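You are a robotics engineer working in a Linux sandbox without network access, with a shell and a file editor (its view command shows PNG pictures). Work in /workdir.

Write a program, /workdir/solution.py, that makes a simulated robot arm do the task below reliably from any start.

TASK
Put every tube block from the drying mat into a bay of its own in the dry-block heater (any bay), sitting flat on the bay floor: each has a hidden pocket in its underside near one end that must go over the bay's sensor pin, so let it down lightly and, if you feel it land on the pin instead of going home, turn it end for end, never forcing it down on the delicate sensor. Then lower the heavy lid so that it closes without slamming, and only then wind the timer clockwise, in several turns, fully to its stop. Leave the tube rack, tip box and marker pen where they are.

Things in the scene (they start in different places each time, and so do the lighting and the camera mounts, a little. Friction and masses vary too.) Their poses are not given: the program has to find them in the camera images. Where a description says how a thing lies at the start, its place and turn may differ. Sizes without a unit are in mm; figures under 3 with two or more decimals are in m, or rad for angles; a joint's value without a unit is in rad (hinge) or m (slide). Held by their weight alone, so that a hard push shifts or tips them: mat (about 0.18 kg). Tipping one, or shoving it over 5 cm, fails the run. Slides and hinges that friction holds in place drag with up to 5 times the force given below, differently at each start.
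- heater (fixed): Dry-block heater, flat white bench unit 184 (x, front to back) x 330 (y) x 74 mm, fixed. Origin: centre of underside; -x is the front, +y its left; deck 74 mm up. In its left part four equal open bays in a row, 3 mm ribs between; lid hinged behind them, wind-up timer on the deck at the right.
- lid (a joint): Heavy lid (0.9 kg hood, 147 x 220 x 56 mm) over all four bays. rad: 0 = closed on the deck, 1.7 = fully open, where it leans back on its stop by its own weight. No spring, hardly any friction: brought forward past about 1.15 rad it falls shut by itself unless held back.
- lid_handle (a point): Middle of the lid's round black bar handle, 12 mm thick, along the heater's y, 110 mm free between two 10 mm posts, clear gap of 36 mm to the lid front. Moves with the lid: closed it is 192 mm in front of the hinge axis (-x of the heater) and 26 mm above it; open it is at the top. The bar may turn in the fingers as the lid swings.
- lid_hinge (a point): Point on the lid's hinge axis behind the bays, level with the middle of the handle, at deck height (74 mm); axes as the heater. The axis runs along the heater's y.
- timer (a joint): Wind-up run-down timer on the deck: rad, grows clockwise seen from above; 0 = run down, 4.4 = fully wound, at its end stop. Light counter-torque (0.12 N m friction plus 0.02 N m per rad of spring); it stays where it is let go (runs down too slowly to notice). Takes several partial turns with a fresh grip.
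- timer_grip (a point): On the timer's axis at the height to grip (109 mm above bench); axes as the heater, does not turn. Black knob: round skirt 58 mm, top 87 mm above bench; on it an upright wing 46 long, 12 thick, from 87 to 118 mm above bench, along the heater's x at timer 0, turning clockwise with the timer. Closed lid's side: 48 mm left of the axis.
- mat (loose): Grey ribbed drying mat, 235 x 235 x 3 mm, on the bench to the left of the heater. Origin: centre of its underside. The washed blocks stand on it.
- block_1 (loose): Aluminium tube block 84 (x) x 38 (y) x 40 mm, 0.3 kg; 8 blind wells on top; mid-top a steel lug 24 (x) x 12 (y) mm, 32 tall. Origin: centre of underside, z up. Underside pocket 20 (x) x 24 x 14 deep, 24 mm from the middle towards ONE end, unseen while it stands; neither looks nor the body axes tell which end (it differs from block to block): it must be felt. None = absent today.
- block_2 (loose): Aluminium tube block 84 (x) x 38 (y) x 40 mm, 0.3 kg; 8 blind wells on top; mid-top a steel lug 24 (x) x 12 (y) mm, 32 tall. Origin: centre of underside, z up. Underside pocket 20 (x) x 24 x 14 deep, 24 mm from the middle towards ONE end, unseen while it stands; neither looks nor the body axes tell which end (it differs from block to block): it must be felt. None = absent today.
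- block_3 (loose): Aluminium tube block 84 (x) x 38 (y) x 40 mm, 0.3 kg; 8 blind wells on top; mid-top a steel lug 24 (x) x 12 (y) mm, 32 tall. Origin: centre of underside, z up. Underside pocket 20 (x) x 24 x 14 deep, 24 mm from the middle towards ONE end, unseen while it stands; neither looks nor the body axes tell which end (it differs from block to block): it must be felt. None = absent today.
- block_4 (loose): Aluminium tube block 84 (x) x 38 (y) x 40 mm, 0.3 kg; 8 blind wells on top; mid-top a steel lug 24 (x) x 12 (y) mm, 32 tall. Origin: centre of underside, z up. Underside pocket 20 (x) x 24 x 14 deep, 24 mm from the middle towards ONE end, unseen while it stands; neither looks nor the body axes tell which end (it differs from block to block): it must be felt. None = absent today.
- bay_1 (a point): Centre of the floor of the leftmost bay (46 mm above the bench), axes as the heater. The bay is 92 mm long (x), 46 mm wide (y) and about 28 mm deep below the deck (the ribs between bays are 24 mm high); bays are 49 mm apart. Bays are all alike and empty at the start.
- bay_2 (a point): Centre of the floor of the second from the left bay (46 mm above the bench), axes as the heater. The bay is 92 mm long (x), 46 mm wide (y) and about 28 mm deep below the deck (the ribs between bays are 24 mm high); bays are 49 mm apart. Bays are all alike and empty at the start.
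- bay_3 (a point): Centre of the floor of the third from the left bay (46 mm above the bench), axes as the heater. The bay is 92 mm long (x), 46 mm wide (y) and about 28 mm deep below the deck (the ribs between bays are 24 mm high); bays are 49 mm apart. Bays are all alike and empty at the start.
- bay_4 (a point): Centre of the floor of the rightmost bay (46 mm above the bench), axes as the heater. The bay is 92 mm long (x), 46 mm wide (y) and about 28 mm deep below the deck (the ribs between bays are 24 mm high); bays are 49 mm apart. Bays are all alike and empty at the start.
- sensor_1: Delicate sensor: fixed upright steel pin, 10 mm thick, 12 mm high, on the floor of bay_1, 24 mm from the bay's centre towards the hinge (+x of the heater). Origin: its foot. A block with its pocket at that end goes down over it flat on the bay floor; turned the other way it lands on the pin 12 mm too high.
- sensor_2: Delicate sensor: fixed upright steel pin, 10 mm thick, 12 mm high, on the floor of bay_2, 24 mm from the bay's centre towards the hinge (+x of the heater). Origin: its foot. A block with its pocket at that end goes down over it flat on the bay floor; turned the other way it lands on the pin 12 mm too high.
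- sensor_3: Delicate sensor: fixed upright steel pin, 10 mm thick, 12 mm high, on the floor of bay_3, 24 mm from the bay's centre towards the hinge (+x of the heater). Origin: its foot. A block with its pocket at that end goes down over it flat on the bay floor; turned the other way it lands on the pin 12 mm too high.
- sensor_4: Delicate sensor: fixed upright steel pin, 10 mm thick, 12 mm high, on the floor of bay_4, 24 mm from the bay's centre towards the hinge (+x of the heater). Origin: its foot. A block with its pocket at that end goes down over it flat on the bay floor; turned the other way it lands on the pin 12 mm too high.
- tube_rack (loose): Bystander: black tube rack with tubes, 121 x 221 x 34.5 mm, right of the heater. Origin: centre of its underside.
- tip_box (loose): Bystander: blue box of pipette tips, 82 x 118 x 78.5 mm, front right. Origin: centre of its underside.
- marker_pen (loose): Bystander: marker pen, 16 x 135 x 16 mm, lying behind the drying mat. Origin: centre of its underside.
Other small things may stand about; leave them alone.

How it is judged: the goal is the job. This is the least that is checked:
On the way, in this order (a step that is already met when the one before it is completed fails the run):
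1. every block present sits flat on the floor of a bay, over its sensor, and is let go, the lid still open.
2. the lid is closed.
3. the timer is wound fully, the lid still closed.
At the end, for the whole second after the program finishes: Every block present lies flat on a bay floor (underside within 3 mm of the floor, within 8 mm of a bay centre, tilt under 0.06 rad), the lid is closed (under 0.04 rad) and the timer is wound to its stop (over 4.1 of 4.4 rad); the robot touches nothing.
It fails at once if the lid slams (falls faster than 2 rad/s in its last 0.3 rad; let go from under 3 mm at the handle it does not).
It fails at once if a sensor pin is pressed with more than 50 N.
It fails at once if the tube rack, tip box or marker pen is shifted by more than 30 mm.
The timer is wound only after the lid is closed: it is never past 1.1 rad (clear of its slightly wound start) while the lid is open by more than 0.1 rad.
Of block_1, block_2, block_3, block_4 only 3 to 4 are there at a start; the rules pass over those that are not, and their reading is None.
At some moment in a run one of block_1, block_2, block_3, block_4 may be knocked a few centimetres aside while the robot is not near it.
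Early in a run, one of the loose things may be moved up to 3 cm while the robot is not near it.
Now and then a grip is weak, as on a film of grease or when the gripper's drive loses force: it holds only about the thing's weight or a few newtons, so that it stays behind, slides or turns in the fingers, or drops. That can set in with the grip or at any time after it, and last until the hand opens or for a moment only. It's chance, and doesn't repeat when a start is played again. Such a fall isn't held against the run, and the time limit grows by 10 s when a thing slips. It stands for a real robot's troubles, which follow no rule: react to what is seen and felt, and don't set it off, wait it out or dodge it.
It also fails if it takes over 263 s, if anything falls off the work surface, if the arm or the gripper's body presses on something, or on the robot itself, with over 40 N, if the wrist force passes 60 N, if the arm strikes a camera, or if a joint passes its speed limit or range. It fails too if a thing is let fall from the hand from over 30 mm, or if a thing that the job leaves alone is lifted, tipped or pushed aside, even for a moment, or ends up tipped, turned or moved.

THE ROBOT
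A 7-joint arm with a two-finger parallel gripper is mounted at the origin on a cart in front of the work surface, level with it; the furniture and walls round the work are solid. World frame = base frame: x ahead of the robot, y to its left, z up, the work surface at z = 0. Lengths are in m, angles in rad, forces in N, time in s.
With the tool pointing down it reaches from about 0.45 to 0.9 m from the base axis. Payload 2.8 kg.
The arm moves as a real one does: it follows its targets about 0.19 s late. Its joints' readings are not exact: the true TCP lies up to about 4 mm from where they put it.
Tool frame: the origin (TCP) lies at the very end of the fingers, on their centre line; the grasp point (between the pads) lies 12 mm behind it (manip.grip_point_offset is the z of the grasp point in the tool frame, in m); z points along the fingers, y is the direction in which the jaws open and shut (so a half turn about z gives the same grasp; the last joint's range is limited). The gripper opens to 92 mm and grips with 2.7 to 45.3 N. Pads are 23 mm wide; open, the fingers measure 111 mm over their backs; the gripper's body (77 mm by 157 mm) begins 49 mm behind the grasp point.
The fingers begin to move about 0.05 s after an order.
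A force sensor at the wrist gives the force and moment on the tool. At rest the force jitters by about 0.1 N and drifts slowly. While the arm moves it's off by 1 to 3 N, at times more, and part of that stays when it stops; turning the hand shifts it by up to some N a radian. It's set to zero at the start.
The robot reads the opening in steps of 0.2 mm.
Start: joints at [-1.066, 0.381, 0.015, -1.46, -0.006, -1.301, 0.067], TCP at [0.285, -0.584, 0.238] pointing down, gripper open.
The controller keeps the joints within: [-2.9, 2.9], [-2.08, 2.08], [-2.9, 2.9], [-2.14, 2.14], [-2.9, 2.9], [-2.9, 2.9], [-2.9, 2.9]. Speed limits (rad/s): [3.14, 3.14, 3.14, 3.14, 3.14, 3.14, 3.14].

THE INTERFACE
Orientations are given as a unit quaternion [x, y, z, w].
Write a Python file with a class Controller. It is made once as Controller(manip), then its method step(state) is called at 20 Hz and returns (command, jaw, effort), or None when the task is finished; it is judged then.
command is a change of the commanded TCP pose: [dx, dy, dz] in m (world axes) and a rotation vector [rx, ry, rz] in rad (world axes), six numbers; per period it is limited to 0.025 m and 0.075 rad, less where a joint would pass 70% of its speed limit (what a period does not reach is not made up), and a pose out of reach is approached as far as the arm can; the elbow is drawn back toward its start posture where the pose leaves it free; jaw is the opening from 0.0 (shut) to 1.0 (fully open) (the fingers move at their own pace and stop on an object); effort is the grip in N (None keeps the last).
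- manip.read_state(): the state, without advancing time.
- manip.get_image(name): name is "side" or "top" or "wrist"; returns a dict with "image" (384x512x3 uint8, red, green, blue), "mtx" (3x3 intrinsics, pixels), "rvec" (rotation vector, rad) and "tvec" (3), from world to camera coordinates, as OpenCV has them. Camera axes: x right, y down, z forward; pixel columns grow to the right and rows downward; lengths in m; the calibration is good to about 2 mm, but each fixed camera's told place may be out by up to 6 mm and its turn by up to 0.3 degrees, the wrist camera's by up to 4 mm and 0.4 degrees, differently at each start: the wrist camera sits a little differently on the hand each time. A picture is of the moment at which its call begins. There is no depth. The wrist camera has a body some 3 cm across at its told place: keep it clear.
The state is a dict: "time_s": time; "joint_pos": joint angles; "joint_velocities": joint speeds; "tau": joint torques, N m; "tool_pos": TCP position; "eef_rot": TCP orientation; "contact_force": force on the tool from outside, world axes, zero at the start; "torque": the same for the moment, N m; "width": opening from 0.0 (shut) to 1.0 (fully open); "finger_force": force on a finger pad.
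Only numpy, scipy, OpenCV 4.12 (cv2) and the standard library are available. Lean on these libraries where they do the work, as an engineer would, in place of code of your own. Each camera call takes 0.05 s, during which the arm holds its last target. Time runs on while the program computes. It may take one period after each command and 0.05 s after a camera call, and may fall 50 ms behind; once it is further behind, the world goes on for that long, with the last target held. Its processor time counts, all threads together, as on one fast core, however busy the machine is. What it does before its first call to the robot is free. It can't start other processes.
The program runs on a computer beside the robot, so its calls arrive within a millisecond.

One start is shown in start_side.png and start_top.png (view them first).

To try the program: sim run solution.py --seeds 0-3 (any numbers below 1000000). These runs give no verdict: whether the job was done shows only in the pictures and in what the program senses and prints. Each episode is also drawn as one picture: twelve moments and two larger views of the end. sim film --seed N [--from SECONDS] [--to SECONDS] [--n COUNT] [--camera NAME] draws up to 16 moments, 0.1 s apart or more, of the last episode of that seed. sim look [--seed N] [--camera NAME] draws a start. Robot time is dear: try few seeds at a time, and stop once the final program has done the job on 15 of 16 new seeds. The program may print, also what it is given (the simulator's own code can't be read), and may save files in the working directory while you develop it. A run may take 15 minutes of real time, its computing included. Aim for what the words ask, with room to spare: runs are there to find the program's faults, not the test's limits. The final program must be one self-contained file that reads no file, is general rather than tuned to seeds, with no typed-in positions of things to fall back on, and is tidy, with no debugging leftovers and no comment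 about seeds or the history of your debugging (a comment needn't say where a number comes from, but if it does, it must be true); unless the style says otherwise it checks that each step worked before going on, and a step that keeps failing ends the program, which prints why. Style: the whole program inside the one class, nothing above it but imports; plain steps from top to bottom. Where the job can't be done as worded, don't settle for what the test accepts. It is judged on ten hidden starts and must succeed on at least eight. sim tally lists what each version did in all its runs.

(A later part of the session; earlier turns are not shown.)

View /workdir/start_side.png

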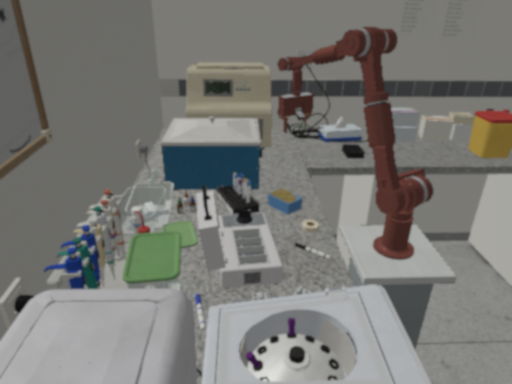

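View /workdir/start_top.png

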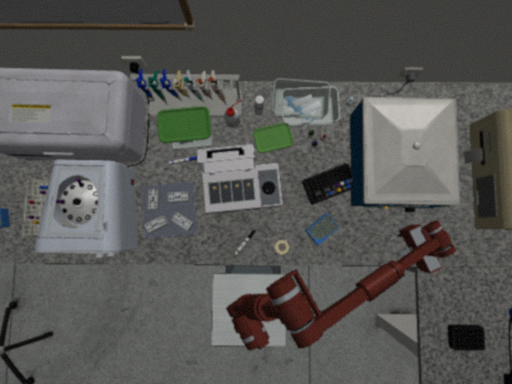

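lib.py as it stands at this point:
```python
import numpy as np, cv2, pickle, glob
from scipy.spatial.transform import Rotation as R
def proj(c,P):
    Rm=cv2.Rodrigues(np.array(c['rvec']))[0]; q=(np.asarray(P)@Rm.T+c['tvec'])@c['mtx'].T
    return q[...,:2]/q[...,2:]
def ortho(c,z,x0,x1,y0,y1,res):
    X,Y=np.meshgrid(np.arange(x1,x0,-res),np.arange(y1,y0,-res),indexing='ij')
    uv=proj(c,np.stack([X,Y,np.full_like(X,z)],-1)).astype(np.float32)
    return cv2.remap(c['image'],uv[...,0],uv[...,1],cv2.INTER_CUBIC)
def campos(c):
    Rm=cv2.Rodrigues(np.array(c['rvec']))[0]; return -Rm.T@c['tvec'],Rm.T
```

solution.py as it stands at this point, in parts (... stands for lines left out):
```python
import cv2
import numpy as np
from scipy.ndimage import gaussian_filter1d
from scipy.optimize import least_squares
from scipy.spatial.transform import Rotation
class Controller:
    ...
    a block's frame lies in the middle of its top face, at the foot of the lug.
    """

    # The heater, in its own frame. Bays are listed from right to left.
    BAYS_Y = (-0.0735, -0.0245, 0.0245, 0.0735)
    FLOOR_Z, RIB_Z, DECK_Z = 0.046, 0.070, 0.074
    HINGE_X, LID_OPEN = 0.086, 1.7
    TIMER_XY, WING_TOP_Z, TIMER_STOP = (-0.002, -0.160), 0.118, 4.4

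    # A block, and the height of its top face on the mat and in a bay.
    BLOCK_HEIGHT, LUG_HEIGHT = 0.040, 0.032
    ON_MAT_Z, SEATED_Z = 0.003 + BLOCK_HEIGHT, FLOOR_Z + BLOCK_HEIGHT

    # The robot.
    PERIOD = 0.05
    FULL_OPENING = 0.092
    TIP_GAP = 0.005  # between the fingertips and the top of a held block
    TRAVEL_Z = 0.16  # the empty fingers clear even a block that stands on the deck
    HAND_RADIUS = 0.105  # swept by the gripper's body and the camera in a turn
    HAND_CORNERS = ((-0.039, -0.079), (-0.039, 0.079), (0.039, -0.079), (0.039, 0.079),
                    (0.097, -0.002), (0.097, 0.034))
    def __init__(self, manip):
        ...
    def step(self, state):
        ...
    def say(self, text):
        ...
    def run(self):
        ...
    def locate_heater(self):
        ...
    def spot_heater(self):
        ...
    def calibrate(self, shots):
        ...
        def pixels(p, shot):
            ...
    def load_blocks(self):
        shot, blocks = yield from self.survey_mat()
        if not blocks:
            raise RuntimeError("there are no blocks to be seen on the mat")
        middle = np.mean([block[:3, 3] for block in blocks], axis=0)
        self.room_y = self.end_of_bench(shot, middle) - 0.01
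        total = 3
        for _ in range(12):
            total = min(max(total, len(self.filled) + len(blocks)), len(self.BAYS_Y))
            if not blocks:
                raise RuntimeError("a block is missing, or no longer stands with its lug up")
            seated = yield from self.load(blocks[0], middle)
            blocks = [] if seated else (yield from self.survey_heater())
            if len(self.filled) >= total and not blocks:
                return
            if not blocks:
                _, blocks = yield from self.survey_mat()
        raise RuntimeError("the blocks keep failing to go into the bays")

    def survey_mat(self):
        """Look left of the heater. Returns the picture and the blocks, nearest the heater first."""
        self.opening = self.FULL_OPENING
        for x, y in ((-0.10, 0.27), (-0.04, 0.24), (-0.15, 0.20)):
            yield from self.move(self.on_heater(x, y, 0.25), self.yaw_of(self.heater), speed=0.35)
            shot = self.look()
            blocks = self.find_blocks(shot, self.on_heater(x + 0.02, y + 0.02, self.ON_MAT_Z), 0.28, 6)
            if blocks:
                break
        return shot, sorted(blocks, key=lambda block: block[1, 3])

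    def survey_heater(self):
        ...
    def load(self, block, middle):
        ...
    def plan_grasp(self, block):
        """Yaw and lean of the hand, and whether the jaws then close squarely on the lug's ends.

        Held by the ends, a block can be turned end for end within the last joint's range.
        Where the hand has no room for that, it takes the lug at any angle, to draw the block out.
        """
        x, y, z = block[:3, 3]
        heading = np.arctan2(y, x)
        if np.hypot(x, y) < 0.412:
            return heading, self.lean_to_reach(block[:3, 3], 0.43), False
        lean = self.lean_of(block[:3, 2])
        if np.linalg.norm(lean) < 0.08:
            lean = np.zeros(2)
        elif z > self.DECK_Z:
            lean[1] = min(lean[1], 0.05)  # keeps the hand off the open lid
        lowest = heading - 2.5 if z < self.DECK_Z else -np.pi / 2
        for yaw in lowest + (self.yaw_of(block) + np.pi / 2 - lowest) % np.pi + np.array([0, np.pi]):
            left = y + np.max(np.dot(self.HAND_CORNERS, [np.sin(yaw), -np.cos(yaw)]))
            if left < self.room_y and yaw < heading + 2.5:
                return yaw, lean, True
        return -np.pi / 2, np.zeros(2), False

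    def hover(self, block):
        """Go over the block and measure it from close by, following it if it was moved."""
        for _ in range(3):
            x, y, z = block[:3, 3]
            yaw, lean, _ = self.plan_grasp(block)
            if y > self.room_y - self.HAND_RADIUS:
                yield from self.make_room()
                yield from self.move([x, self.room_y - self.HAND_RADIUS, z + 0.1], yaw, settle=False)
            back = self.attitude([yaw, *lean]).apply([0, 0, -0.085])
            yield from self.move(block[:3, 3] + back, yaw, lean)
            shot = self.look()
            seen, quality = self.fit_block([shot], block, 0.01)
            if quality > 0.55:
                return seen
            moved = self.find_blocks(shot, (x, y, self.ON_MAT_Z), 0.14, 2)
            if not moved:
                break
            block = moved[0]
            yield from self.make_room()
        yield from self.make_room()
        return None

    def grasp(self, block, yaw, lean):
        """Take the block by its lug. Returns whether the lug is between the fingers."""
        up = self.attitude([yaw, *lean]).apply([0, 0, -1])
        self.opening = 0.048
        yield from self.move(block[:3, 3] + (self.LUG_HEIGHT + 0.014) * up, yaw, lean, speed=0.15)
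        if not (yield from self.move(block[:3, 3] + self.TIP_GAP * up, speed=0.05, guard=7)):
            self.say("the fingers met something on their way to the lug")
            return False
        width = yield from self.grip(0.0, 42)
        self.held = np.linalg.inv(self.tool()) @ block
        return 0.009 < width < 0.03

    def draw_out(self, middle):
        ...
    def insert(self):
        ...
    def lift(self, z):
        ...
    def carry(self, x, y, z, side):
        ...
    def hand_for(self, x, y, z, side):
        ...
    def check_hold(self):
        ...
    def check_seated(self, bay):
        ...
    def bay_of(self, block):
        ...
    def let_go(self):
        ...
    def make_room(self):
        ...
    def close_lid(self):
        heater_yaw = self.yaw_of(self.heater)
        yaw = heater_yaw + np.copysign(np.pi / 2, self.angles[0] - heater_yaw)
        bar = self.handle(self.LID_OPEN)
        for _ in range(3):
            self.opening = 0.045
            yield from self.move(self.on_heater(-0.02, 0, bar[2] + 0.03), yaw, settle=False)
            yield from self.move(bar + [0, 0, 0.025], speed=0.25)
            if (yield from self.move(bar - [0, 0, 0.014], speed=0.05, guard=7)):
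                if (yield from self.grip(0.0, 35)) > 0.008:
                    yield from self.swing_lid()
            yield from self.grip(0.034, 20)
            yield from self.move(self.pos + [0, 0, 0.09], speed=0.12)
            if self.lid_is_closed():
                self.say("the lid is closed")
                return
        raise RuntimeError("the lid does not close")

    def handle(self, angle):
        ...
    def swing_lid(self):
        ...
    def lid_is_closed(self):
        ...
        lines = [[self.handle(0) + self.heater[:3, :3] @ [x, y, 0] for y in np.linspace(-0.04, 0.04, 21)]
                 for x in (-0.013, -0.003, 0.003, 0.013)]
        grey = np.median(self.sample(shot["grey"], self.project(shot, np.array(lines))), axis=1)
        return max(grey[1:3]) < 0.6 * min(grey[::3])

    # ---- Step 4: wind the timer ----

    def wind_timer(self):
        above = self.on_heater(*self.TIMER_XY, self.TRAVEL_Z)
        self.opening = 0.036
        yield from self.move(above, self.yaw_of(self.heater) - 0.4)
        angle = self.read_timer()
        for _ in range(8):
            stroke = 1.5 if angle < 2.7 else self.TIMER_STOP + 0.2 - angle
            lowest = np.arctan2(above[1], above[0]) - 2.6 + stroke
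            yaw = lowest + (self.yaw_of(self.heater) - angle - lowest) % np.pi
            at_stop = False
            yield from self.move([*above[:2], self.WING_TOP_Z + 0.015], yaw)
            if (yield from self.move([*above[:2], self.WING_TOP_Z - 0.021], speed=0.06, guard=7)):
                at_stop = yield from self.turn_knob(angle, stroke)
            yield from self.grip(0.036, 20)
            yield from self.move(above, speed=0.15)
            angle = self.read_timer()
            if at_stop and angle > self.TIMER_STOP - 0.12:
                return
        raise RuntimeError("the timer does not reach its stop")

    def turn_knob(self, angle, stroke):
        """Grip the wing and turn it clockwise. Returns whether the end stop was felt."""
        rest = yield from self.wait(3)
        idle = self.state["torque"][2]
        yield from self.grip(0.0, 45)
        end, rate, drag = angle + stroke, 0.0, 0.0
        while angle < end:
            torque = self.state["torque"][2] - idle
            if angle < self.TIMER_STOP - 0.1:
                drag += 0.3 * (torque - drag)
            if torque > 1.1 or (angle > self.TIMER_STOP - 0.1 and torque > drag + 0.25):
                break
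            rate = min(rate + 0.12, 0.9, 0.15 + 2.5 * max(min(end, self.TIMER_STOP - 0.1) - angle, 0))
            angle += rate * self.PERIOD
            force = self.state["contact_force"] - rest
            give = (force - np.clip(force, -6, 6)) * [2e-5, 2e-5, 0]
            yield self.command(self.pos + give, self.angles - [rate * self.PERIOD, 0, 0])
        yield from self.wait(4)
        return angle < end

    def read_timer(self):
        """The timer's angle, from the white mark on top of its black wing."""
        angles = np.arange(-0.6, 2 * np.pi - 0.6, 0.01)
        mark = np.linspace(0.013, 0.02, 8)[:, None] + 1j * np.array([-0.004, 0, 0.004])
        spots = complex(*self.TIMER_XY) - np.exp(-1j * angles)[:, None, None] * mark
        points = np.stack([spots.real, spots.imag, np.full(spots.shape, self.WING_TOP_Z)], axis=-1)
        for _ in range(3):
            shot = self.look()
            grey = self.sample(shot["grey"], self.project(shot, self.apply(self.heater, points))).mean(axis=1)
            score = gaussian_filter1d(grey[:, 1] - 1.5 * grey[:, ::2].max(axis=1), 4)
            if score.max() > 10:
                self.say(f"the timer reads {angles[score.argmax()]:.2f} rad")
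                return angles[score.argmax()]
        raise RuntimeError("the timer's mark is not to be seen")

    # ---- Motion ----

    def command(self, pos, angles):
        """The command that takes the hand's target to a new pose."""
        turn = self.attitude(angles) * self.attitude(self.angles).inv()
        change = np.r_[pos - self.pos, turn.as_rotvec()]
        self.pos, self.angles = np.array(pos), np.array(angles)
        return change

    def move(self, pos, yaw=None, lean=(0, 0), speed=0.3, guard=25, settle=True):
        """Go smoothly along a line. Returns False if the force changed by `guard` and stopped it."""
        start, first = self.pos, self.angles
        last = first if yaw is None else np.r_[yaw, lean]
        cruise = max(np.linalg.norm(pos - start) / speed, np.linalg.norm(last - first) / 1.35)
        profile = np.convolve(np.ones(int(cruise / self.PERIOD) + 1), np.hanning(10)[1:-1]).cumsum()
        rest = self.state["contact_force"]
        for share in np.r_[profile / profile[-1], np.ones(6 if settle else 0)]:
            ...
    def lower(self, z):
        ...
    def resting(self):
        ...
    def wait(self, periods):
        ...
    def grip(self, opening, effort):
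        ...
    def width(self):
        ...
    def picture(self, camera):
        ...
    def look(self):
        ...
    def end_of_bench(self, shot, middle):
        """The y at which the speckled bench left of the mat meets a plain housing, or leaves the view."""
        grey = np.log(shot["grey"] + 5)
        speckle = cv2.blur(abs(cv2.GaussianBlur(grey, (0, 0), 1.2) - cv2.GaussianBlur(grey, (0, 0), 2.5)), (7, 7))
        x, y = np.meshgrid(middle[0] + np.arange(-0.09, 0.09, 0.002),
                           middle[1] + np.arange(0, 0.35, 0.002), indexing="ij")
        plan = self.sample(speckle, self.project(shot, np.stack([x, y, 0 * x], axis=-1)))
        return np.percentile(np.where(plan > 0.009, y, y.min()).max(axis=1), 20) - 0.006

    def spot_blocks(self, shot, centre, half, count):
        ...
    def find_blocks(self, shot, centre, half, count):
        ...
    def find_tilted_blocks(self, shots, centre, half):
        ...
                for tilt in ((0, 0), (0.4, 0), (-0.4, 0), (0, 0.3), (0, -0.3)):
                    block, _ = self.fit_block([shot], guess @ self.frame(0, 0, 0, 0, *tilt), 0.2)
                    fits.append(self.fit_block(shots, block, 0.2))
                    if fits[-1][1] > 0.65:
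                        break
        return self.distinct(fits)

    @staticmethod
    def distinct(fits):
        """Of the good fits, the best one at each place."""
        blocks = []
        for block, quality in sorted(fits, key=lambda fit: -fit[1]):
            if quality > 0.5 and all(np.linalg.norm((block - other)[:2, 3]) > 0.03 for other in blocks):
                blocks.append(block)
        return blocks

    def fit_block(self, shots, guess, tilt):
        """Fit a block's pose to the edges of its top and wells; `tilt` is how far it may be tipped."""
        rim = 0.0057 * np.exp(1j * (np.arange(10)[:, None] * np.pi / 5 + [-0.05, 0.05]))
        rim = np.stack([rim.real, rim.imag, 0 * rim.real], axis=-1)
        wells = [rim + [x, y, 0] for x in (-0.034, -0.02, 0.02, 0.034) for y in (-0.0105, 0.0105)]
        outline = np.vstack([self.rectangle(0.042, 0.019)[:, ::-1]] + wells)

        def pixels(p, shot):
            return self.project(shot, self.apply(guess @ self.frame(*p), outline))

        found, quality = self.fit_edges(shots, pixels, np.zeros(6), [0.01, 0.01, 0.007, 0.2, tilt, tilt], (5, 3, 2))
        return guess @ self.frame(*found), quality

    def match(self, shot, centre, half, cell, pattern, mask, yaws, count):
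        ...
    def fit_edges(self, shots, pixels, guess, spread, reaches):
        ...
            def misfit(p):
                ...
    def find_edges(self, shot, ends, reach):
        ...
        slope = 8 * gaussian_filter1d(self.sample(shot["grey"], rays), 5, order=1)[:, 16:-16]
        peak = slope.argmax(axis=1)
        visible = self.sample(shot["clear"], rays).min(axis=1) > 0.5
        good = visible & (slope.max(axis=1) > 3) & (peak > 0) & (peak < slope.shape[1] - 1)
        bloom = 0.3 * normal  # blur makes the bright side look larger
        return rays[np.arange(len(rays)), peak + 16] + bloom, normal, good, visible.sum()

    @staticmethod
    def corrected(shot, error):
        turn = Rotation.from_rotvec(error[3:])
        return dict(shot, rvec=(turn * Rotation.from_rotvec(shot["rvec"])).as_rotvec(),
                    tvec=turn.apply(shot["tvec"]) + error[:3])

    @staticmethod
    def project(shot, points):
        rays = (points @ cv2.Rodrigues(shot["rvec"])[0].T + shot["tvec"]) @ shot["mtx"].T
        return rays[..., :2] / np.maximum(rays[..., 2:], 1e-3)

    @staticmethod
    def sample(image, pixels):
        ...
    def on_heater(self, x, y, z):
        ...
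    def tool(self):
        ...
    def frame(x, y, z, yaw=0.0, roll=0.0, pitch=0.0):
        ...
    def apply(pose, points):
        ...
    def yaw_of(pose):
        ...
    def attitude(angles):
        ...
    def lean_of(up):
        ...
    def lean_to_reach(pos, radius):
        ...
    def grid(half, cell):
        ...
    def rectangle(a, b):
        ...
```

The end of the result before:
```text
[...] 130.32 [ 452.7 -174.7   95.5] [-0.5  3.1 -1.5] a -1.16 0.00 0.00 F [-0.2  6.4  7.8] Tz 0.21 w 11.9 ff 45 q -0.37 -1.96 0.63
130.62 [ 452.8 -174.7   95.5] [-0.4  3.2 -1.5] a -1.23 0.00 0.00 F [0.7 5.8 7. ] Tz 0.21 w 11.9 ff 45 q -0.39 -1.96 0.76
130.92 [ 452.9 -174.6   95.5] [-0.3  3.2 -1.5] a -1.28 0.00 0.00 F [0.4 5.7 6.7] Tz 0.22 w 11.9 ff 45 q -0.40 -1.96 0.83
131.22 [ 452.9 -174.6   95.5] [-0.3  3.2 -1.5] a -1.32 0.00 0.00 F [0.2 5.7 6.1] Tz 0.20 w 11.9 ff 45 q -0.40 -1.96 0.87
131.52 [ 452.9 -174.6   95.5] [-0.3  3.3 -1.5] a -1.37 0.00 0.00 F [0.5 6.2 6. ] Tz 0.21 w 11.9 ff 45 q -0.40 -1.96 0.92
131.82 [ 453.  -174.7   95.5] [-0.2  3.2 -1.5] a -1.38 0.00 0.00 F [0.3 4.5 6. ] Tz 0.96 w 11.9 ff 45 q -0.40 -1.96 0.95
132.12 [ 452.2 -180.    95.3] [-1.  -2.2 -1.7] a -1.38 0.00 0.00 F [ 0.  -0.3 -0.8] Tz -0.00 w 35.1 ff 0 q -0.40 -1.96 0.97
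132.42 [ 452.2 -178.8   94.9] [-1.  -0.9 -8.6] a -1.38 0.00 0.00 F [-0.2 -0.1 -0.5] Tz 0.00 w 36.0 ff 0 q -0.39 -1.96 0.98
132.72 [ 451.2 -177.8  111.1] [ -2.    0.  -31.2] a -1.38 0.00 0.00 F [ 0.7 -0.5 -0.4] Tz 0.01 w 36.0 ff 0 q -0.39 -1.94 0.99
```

```bash
cd /workdir; cat > a.py <<'E'
from lib import *
from solution import Controller as C
out=[]
sel=[]
for tag in('34934','23265'):
    log,shots,H=pickle.load(open('d/r_%s.pkl'%tag,'rb'))
    for k,s in enumerate(shots):
        if s['st']['tool_pos'][1]>.33: print(tag,k,s['st']['time_s'],s['st']['tool_pos'],campos(s)[0]); sel.append(C.corrected(s,s['err']))
_,ims=pickle.load(open('d/p1.pkl','rb'))
sel=sel[:1]+sel[3:]+[ims[8],ims[13],ims[1],ims[0]]
for s in sel:
    im=s['image'].copy()
    for dy,z,col in((0,0.0,(255,0,0)),(0,.02,(0,255,0)),(0,.12,(0,255,255)),(0,.24,(255,255,0))):
        P=np.array([[x,.495+.085*(x-.42)+dy,z] for x in np.arange(.26,.6,.02)])
        for u in C.project(s,P):
            if abs(u).max()<2000: cv2.circle(im,tuple(np.int32(u+.5).tolist()),1,col,-1)
    out.append(im)
while len(out)%3: out.append(out[0]*0)
cv2.imwrite('v.png',np.vstack([np.hstack(out[i:i+3]) for i in range(0,len(out),3)])[...,::-1])
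E
python3 a.py; sim film --seed 1 --from 77 --to 81.03 --n 8 --camera wrist
```

View /workdir/v.png

```text
34934 27 61.8583 [0.34335425 0.3991992  0.12817163] [0.34283551 0.31881218 0.27090221]
34934 28 66.8083 [0.34416118 0.39043161 0.13329315] [0.3436721  0.31007757 0.27603925]
23265 27 58.8583 [0.45484823 0.35379844 0.12912032] [0.51474646 0.29988806 0.27173282]
23265 28 63.0583 [0.45439441 0.35409515 0.13266164] [0.51431814 0.30015329 0.27524324]
23265 33 74.4167 [0.3443403  0.37068144 0.12737877] [0.39024495 0.30455237 0.27004591]
23265 34 78.6167 [0.34392261 0.36980188 0.13143653] [0.38981934 0.30366981 0.27410649]
picture: /workdir/pics/part_0_1.png
```

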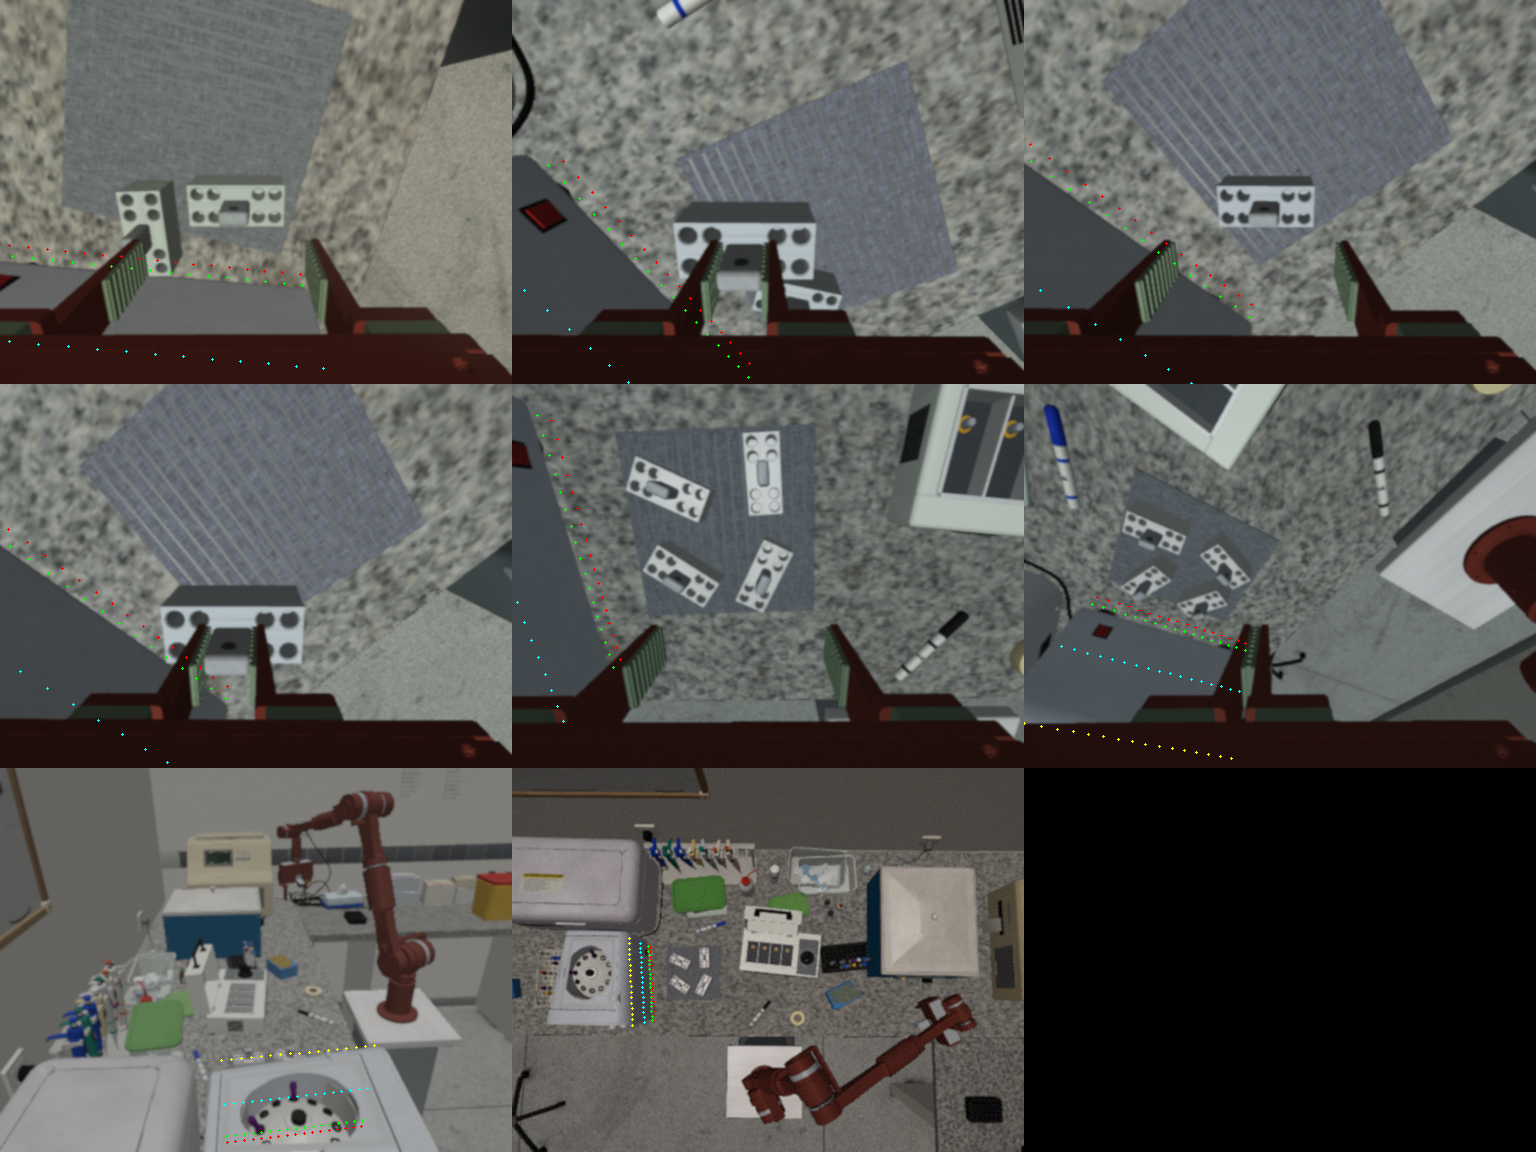

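```bash
cd /workdir; sim film --seed 2 --from 105.7 --to 106.5 --n 2 --camera side;  sim film --seed 2 --from 99.7 --to 106.5 --n 2 --camera wrist; ls -t pics | head -3
cat > a.py <<'E'
from lib import *
from solution import Controller
import os
fs=sorted(glob.glob('pics/part*'),key=os.path.getmtime)[-2:]
I=[cv2.imread(f) for f in fs];print([i.shape for i in I])
log,shots,H=pickle.load(open('d/r_23265.pkl','rb'))
out=[]
for s in shots[-4:]:
    class M: get_image=lambda _,n:s
    c=Controller(M());c.state=s['st'];c.camera_error=s['err'];c.heater=H;sh=c.look()
    col=[]
    for z in(.0745,.118):
        x,y=c.grid(.05,.00025);uv=c.project(sh,c.apply(H,np.stack([x-.002,y-.16,0*x+z],-1)))
        im=cv2.cvtColor(np.uint8(255*(c.sample(sh['grey'],uv)/255)**.6)[::-1,::-1],cv2.COLOR_GRAY2BGR);im[200,::4]=im[::4,200]=(0,0,255);col.append(im)
    out.append(np.vstack(col))
o=np.hstack(out)
cv2.imwrite('v.png',np.vstack([cv2.resize(i,(o.shape[1],int(i.shape[0]*o.shape[1]/i.shape[1])),interpolation=cv2.INTER_CUBIC) for i in I]+[o]))
E
python3 a.py
```

View /workdir/v.png

```text
picture: /workdir/pics/part_1_2.png
picture: /workdir/pics/part_2_2.png
part_2_2.png
part_1_2.png
part_0_1.png
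[(450, 1200, 3), (450, 1200, 3)]
```

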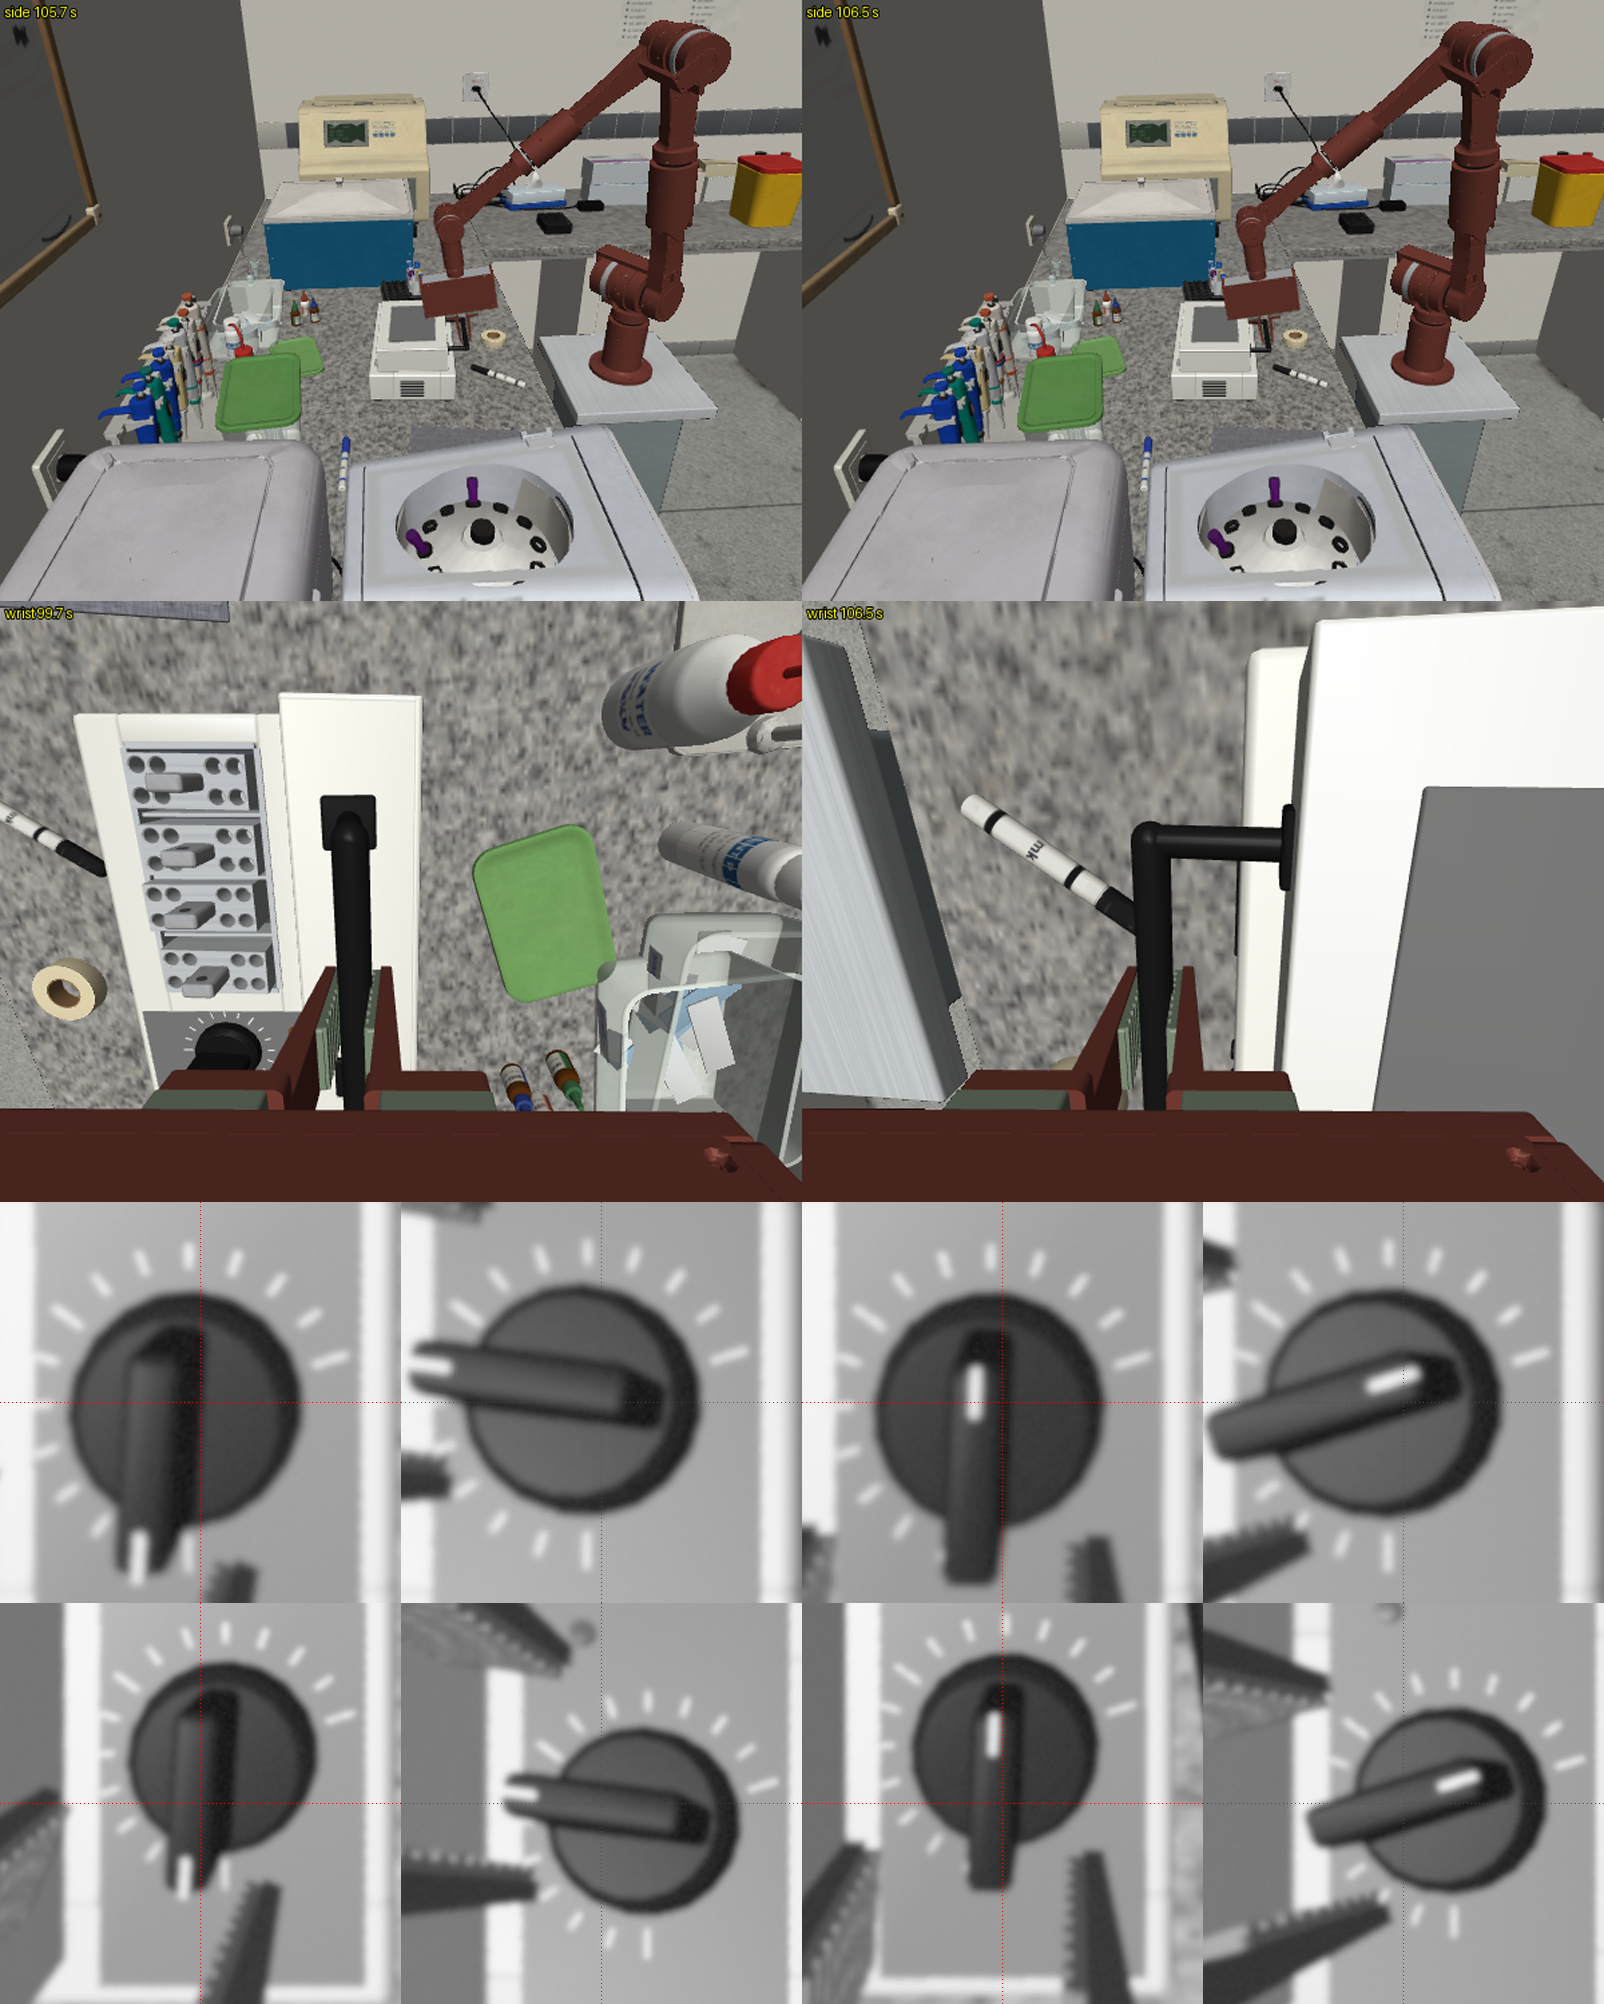

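```bash
cd /workdir; python3 - <<'E'
s=open('solution.py').read()
def rep(a,b):
    global s
    assert s.count(a)==1,a
    s=s.replace(a,b)
rep("(-0.002, -0.160)","(-0.002, -0.158)")
rep("self.end_of_bench(shot, middle) - 0.01","self.end_of_bench(shot, middle) - 0.022")
rep("plan = self.sample(speckle, self.project(shot, np.stack([x, y, 0 * x], axis=-1)))",
    "foot = np.full_like(x, 0.02)  # a housing stands on feet\n        plan = self.sample(speckle, self.project(shot, np.stack([x, y, foot], axis=-1)))")
rep("return -np.pi / 2, np.zeros(2), False","return -np.pi / 2, np.array([0.3, 0.0]), False")
rep("        if not (yield from self.move(block[:3, 3] + self.TIP_GAP * up, speed=0.05, guard=7)):",
"        gap = self.TIP_GAP + 0.012 * np.linalg.norm(np.cross(up, block[:3, 2]))\n        if not (yield from self.move(block[:3, 3] + gap * up, speed=0.05, guard=7)):")
rep("            seated = yield from self.load(blocks[0], middle)",
"            easiest = min(blocks, key=lambda block: (not self.plan_grasp(block)[2], block[1, 3]))\n            seated = yield from self.load(easiest, middle)")
rep("return shot, sorted(blocks, key=lambda block: block[1, 3])","return shot, blocks")
rep("the blocks, nearest the heater first.","the blocks in it.")
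rep("""            if y > self.room_y - self.HAND_RADIUS:
                yield from self.make_room()
                yield from self.move([x, self.room_y - self.HAND_RADIUS, z + 0.1], yaw, settle=False)
            back = self.attitude([yaw, *lean]).apply([0, 0, -0.085])
            yield from self.move(block[:3, 3] + back, yaw, lean)
""","""            above = block[:3, 3] + self.attitude([yaw, *lean]).apply([0, 0, -0.085])
            in_the_open = np.minimum(above, [np.inf, self.room_y - self.HAND_RADIUS, np.inf])
            yield from self.move(in_the_open, yaw, lean)
            if above[1] > in_the_open[1]:
                yield from self.move(above, speed=0.05, guard=10)
""")
a=s.index("    def wind_timer");b=s.index("    def turn_knob")
s=s[:a]+'''    def wind_timer(self):
        self.opening = 0.036
        yield from self.move(self.on_heater(*self.TIMER_XY, self.TRAVEL_Z), self.yaw_of(self.heater) - 0.4)
        x, y, angle = self.read_timer()
        for _ in range(8):
            stroke = 1.5 if angle < 2.7 else self.TIMER_STOP + 0.2 - angle
            lowest = np.arctan2(y, x) - 2.2 + stroke  # leaves the last joint room for the stroke
            yaw = lowest + (self.yaw_of(self.heater) - angle - lowest) % np.pi
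            at_stop = False
            yield from self.move([x, y, self.WING_TOP_Z + 0.015], yaw)
            if (yield from self.move([x, y, self.WING_TOP_Z - 0.021], speed=0.06, guard=7)):
                at_stop = yield from self.turn_knob(angle, stroke)
            yield from self.grip(0.036, 20)
            yield from self.move([x, y, self.TRAVEL_Z], speed=0.15)
            x, y, angle = self.read_timer()
            if at_stop and angle > self.TIMER_STOP - 0.12:
                return
        raise RuntimeError("the timer does not reach its stop")

'''+s[b:]
a=s.index("    def read_timer");b=s.index("    # ---- Motion")
s=s[:a]+'''    def read_timer(self):
        """The x and y of the timer's axis, and its angle from the white mark on the black wing."""
        angles = np.arange(-0.6, 2 * np.pi - 0.6, 0.01)
        mark = np.linspace(0.013, 0.02, 8)[:, None] + 1j * np.array([-0.0035, 0, 0.0035])
        marks = -np.exp(1j * (self.yaw_of(self.heater) - angles))[:, None, None] * mark
        for _ in range(3):
            shot = self.look()
            x, y = self.find_knob(shot)
            points = np.stack([x + marks.real, y + marks.imag, np.full(marks.shape, self.WING_TOP_Z)], axis=-1)
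            grey = self.sample(shot["grey"], self.project(shot, points)).mean(axis=1)
            score = gaussian_filter1d(grey[:, 1] - 1.5 * grey[:, ::2].max(axis=1), 4)
            if score.max() > 10:
                self.say(f"the timer reads {angles[score.argmax()]:.2f} rad")
                return x, y, angles[score.argmax()]
        raise RuntimeError("the timer's mark is not to be seen")

    def find_knob(self, shot):
        """The knob's axis, from its skirt's outline: the foot on the near side, the top on the far side."""
        axis = self.on_heater(*self.TIMER_XY, 0)
        camera = -cv2.Rodrigues(shot["rvec"])[0].T @ shot["tvec"]
        skirt = self.circle(0.029, 60)
        skirt[..., 2] = np.where(skirt[:, :1] @ (camera - axis) > 0, self.DECK_Z, 0.085)
        found, quality = self.fit_edges([shot], lambda p, shot: self.project(shot, skirt + [*p, 0]),
                                        axis[:2], [0.005, 0.005], (8, 4, 2))
        return found if quality > 0.3 else axis[:2]

'''+s[b:]
rep("""        rim = 0.0057 * np.exp(1j * (np.arange(10)[:, None] * np.pi / 5 + [-0.05, 0.05]))
        rim = np.stack([rim.real, rim.imag, 0 * rim.real], axis=-1)
""","        rim = self.circle(0.0057, 10)\n")
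s+='''
    @staticmethod
    def circle(radius, count):
        """Short segments that run anticlockwise round a circle."""
        angles = np.arange(count)[:, None] * 2 * np.pi / count + [-0.02, 0.02]
        return radius * np.stack([np.cos(angles), np.sin(angles), 0 * angles], axis=-1)
'''
rep("bar - [0, 0, 0.014]","bar - [0, 0, 0.016]")
open('solution.py','w').write(s)
E
cat > a.py <<'E'
from lib import *
from solution import Controller
import sys
np.set_printoptions(precision=1,suppress=True,linewidth=170)
for tag in sys.argv[1:]:
  log,shots,H=pickle.load(open('d/r_%s.pkl'%tag,'rb'))
  for k,s in enumerate(shots[4:]):
    class M: get_image=lambda _,n:s
    c=Controller(M());c.state=s['st'];c.camera_error=s['err'];c.heater=H;sh=c.look()
    p=c.apply(np.linalg.inv(H),s['st']['tool_pos'])
    if p[1]<-.14:
        x,y,a=c.read_timer();print(c.apply(np.linalg.inv(H),[x,y,0])*1000)
    elif abs(p[1])<.08 and abs(p[0])<.005 and c.width()<.03:
        rims = np.vstack([c.rectangle(0.046, 0.023) + [0, y, c.RIB_Z] for y in c.BAYS_Y]);rims[(abs(rims[..., 0]) > 0.0459) | (abs(rims[..., 1]) > 0.096), 2] = c.DECK_Z
        f,q=c.fit_edges([sh],lambda p,s:c.project(s,c.apply(H,rims+[*p,0])),[0,0],[.003,.003],(5,3,2))
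        b,qb=c.fit_block([sh],c.tool()@s['held'],.05);h=np.linalg.inv(c.tool())@b
        print('%.1f'%s['st']['time_s'],p*1000,'yaw %.1f q3 %.2f'%(c.yaw_of(c.tool()),s['st']['joint_pos'][2]),f*1000,'%.2f'%q,'| held',h[:3,3]*1000,h[:2,2]*100,'%.2f'%qb,s['st']['contact_force'])
E
python3 a.py 23265 34934
```

```text
17.9 [ -0.5 -73.9 130.4] yaw -1.7 q3 -0.39 [-0.5  1.5] 0.53 | held [-0.3 -0.1  3.7] [-1.8 -1.3] 0.65 [-0.4 -0.4 -3.8]
20.6 [  0.  -74.7 101.7] yaw -1.7 q3 -0.37 [0.1 1.8] 0.56 | held [-0.3 -0.1  3.7] [-1.2 -1.6] 0.67 [-2.   0.   4.9]
21.6 [ -0.6 -73.8 130.4] yaw -1.7 q3 -0.37 [-0.5  1.5] 0.52 | held [-0.3 -0.1  3.7] [-1.3 -1.7] 0.68 [-0.4 -0.5 -3.6]
26.4 [ -0.2 -74.4 131.2] yaw 1.5 q3 -0.10 [-0.4  0.1] 0.87 | held [ 0.1 -0.2  4.3] [-6.9 -2.2] 0.64 [-1.4  0.7 -3.9]
29.8 [  0.1 -74.4  91.7] yaw 1.5 q3 -0.11 [-0.6 -0.2] 0.58 | held [ 0.  -0.3  4.5] [-7.4 -2.2] 0.74 [-2.7  1.   6.5]
41.3 [ -0.3 -25.7 131.2] yaw 1.5 q3 -0.59 [-0.3 -0.5] 0.78 | held [ 0.2 -0.2  4.4] [-5.8 -1.9] 0.59 [-1.2  0.9 -3.6]
44.1 [  0.3 -25.3 102.3] yaw 1.5 q3 -0.51 [-0.5 -0.8] 0.83 | held [ 0.3 -0.2  4.2] [-7.  -2.3] 0.63 [-2.7  1.5 10.6]
45.1 [ -0.3 -24.4 133.5] yaw 1.5 q3 -0.50 [-0.4 -0.5] 0.78 | held [ 0.3 -0.3  4.3] [-6.8 -2.9] 0.60 [-1.   1.1 -3.4]
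50.3 [  0.9 -25.  131.4] yaw -1.7 q3 -0.82 [-0.1  0.3] 0.70 | held [ 0.  -0.1  3.9] [-1.9 -2.7] 0.65 [-0.4 -0.1 -3.5]
53.9 [  1.3 -24.5  90. ] yaw -1.7 q3 -0.61 [-0.2  0.6] 0.68 | held [-0.  -0.   3.9] [-1.6 -3. ] 0.79 [-2.  -0.1  6.6]
65.5 [ -0.4  24.1 132.5] yaw -1.7 q3 -0.41 [-0.2 -0. ] 0.47 | held [-1.  -0.1  5. ] [-1.1 -2.3] 0.68 [-0.7 -0.3 -3.6]
69.1 [ 1.4 23.6 91.1] yaw -1.7 q3 -0.38 [-0.2 -0.1] 0.46 | held [-0.9 -0.   4.9] [-1.8 -2.3] 0.78 [-1.  -0.3  8.5]
81.1 [ -0.5  72.7 130.2] yaw -1.7 q3 -0.41 [-0.  -0.4] 0.59 | held [-0.2 -0.1  3.6] [-0.6 -0.8] 0.68 [-0.3 -0.6 -2.4]
83.8 [  0.5  72.9 101.6] yaw -1.7 q3 -0.36 [-0.1 -0.5] 0.60 | held [-0.3 -0.1  3.6] [ 0.2 -1.1] 0.67 [-2.1  0.2  5.9]
84.8 [ -1.1  73.2 130.3] yaw -1.7 q3 -0.36 [-0.1 -0.4] 0.59 | held [-0.2 -0.1  3.6] [ 0.1 -0.7] 0.68 [-0.3 -0.3 -3.2]
90.3 [  0.3  73.1 132.1] yaw 1.5 q3 -0.08 [ 0.2 -2.1] 0.37 | held [ 0.  -0.2  4.2] [-6.  -1.9] 0.60 [-1.2  1.4 -2.6]
93.8 [ 0.2 73.4 91.6] yaw 1.5 q3 -0.10 [-0.2 -2.6] 0.66 | held [-0.  -0.2  4.5] [-6.7 -2.2] 0.73 [-2.3  1.1  5.5]
110.5 s  the timer reads 0.05 rad
[  -3.  -156.9    0. ]
117.0 s  the timer reads 1.70 rad
[  -1.7 -156.1    0. ]
125.8 s  the timer reads 3.17 rad
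[  -3.2 -157.     0. ]
133.7 s  the timer reads 4.41 rad
[  -2.1 -155.9    0. ]
18.1 [ -0.8 -72.5 132.4] yaw -1.5 q3 -0.42 [-0.5  1.1] 0.55 | held [0.2 0.2 5. ] [-4.1 -1.8] 0.65 [-0.4 -0.5 -3.4]
20.9 [  0.3 -73.6 102.3] yaw -1.5 q3 -0.32 [-0.6  1.2] 0.64 | held [ 0.  -0.1  5.4] [-3.4 -1.1] 0.78 [-2.4 -0.6  7.7]
21.9 [ -0.9 -72.3 132.5] yaw -1.5 q3 -0.31 [-0.5  1.2] 0.52 | held [0.3 0.2 4.8] [-4.3 -2.1] 0.65 [-0.7 -0.3 -3.5]
27.0 [ -0.3 -75.8 131.8] yaw 1.7 q3 -0.05 [-0.5  0.1] 0.89 | held [0.4 0.1 4.5] [-3.4 -2.4] 0.69 [-1.8  4.  -3.2]
30.6 [  0.3 -75.5  90.7] yaw 1.7 q3 -0.08 [-0.7 -0.1] 0.73 | held [ 0.1 -0.2  5.2] [-3.2 -0.9] 0.79 [-2.3  4.1  7.3]
43.0 [  0.1 -22.7 133.3] yaw -1.5 q3 -0.20 [-0.2  0.5] 0.65 | held [0.4 0.1 5. ] [-4.2 -2. ] 0.60 [-0.8 -0.3 -2.3]
45.8 [  0.5 -23.9 102.4] yaw -1.5 q3 -0.19 [-0.3  0.3] 0.64 | held [ 0.2 -0.1  5.4] [-4.1 -1.5] 0.76 [-1.7 -0.7  5.8]
46.8 [ -0.5 -23.2 132.7] yaw -1.5 q3 -0.19 [-0.2  0.5] 0.65 | held [0.5 0.1 5. ] [-4.6 -2.3] 0.63 [-0.3 -0.3 -2.4]
52.3 [ -0.1 -25.4 132.1] yaw 1.7 q3 -0.03 [-0.3 -0.3] 0.79 | held [0.6 0.  4.5] [-3.  -2.4] 0.68 [-2.   3.7 -2.3]
55.9 [ -0.1 -25.1  90.7] yaw 1.7 q3 -0.08 [-0.5 -0.5] 0.89 | held [ 0.4 -0.1  4.9] [-3.3 -2. ] 0.80 [-1.4  3.7  7.3]
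69.2 [ -0.6  23.8 133. ] yaw -1.5 q3 -0.30 [-0.  -0.3] 0.52 | held [0.1 0.1 5.2] [-4. -2.] 0.64 [-0.3 -0.6 -2.6]
```

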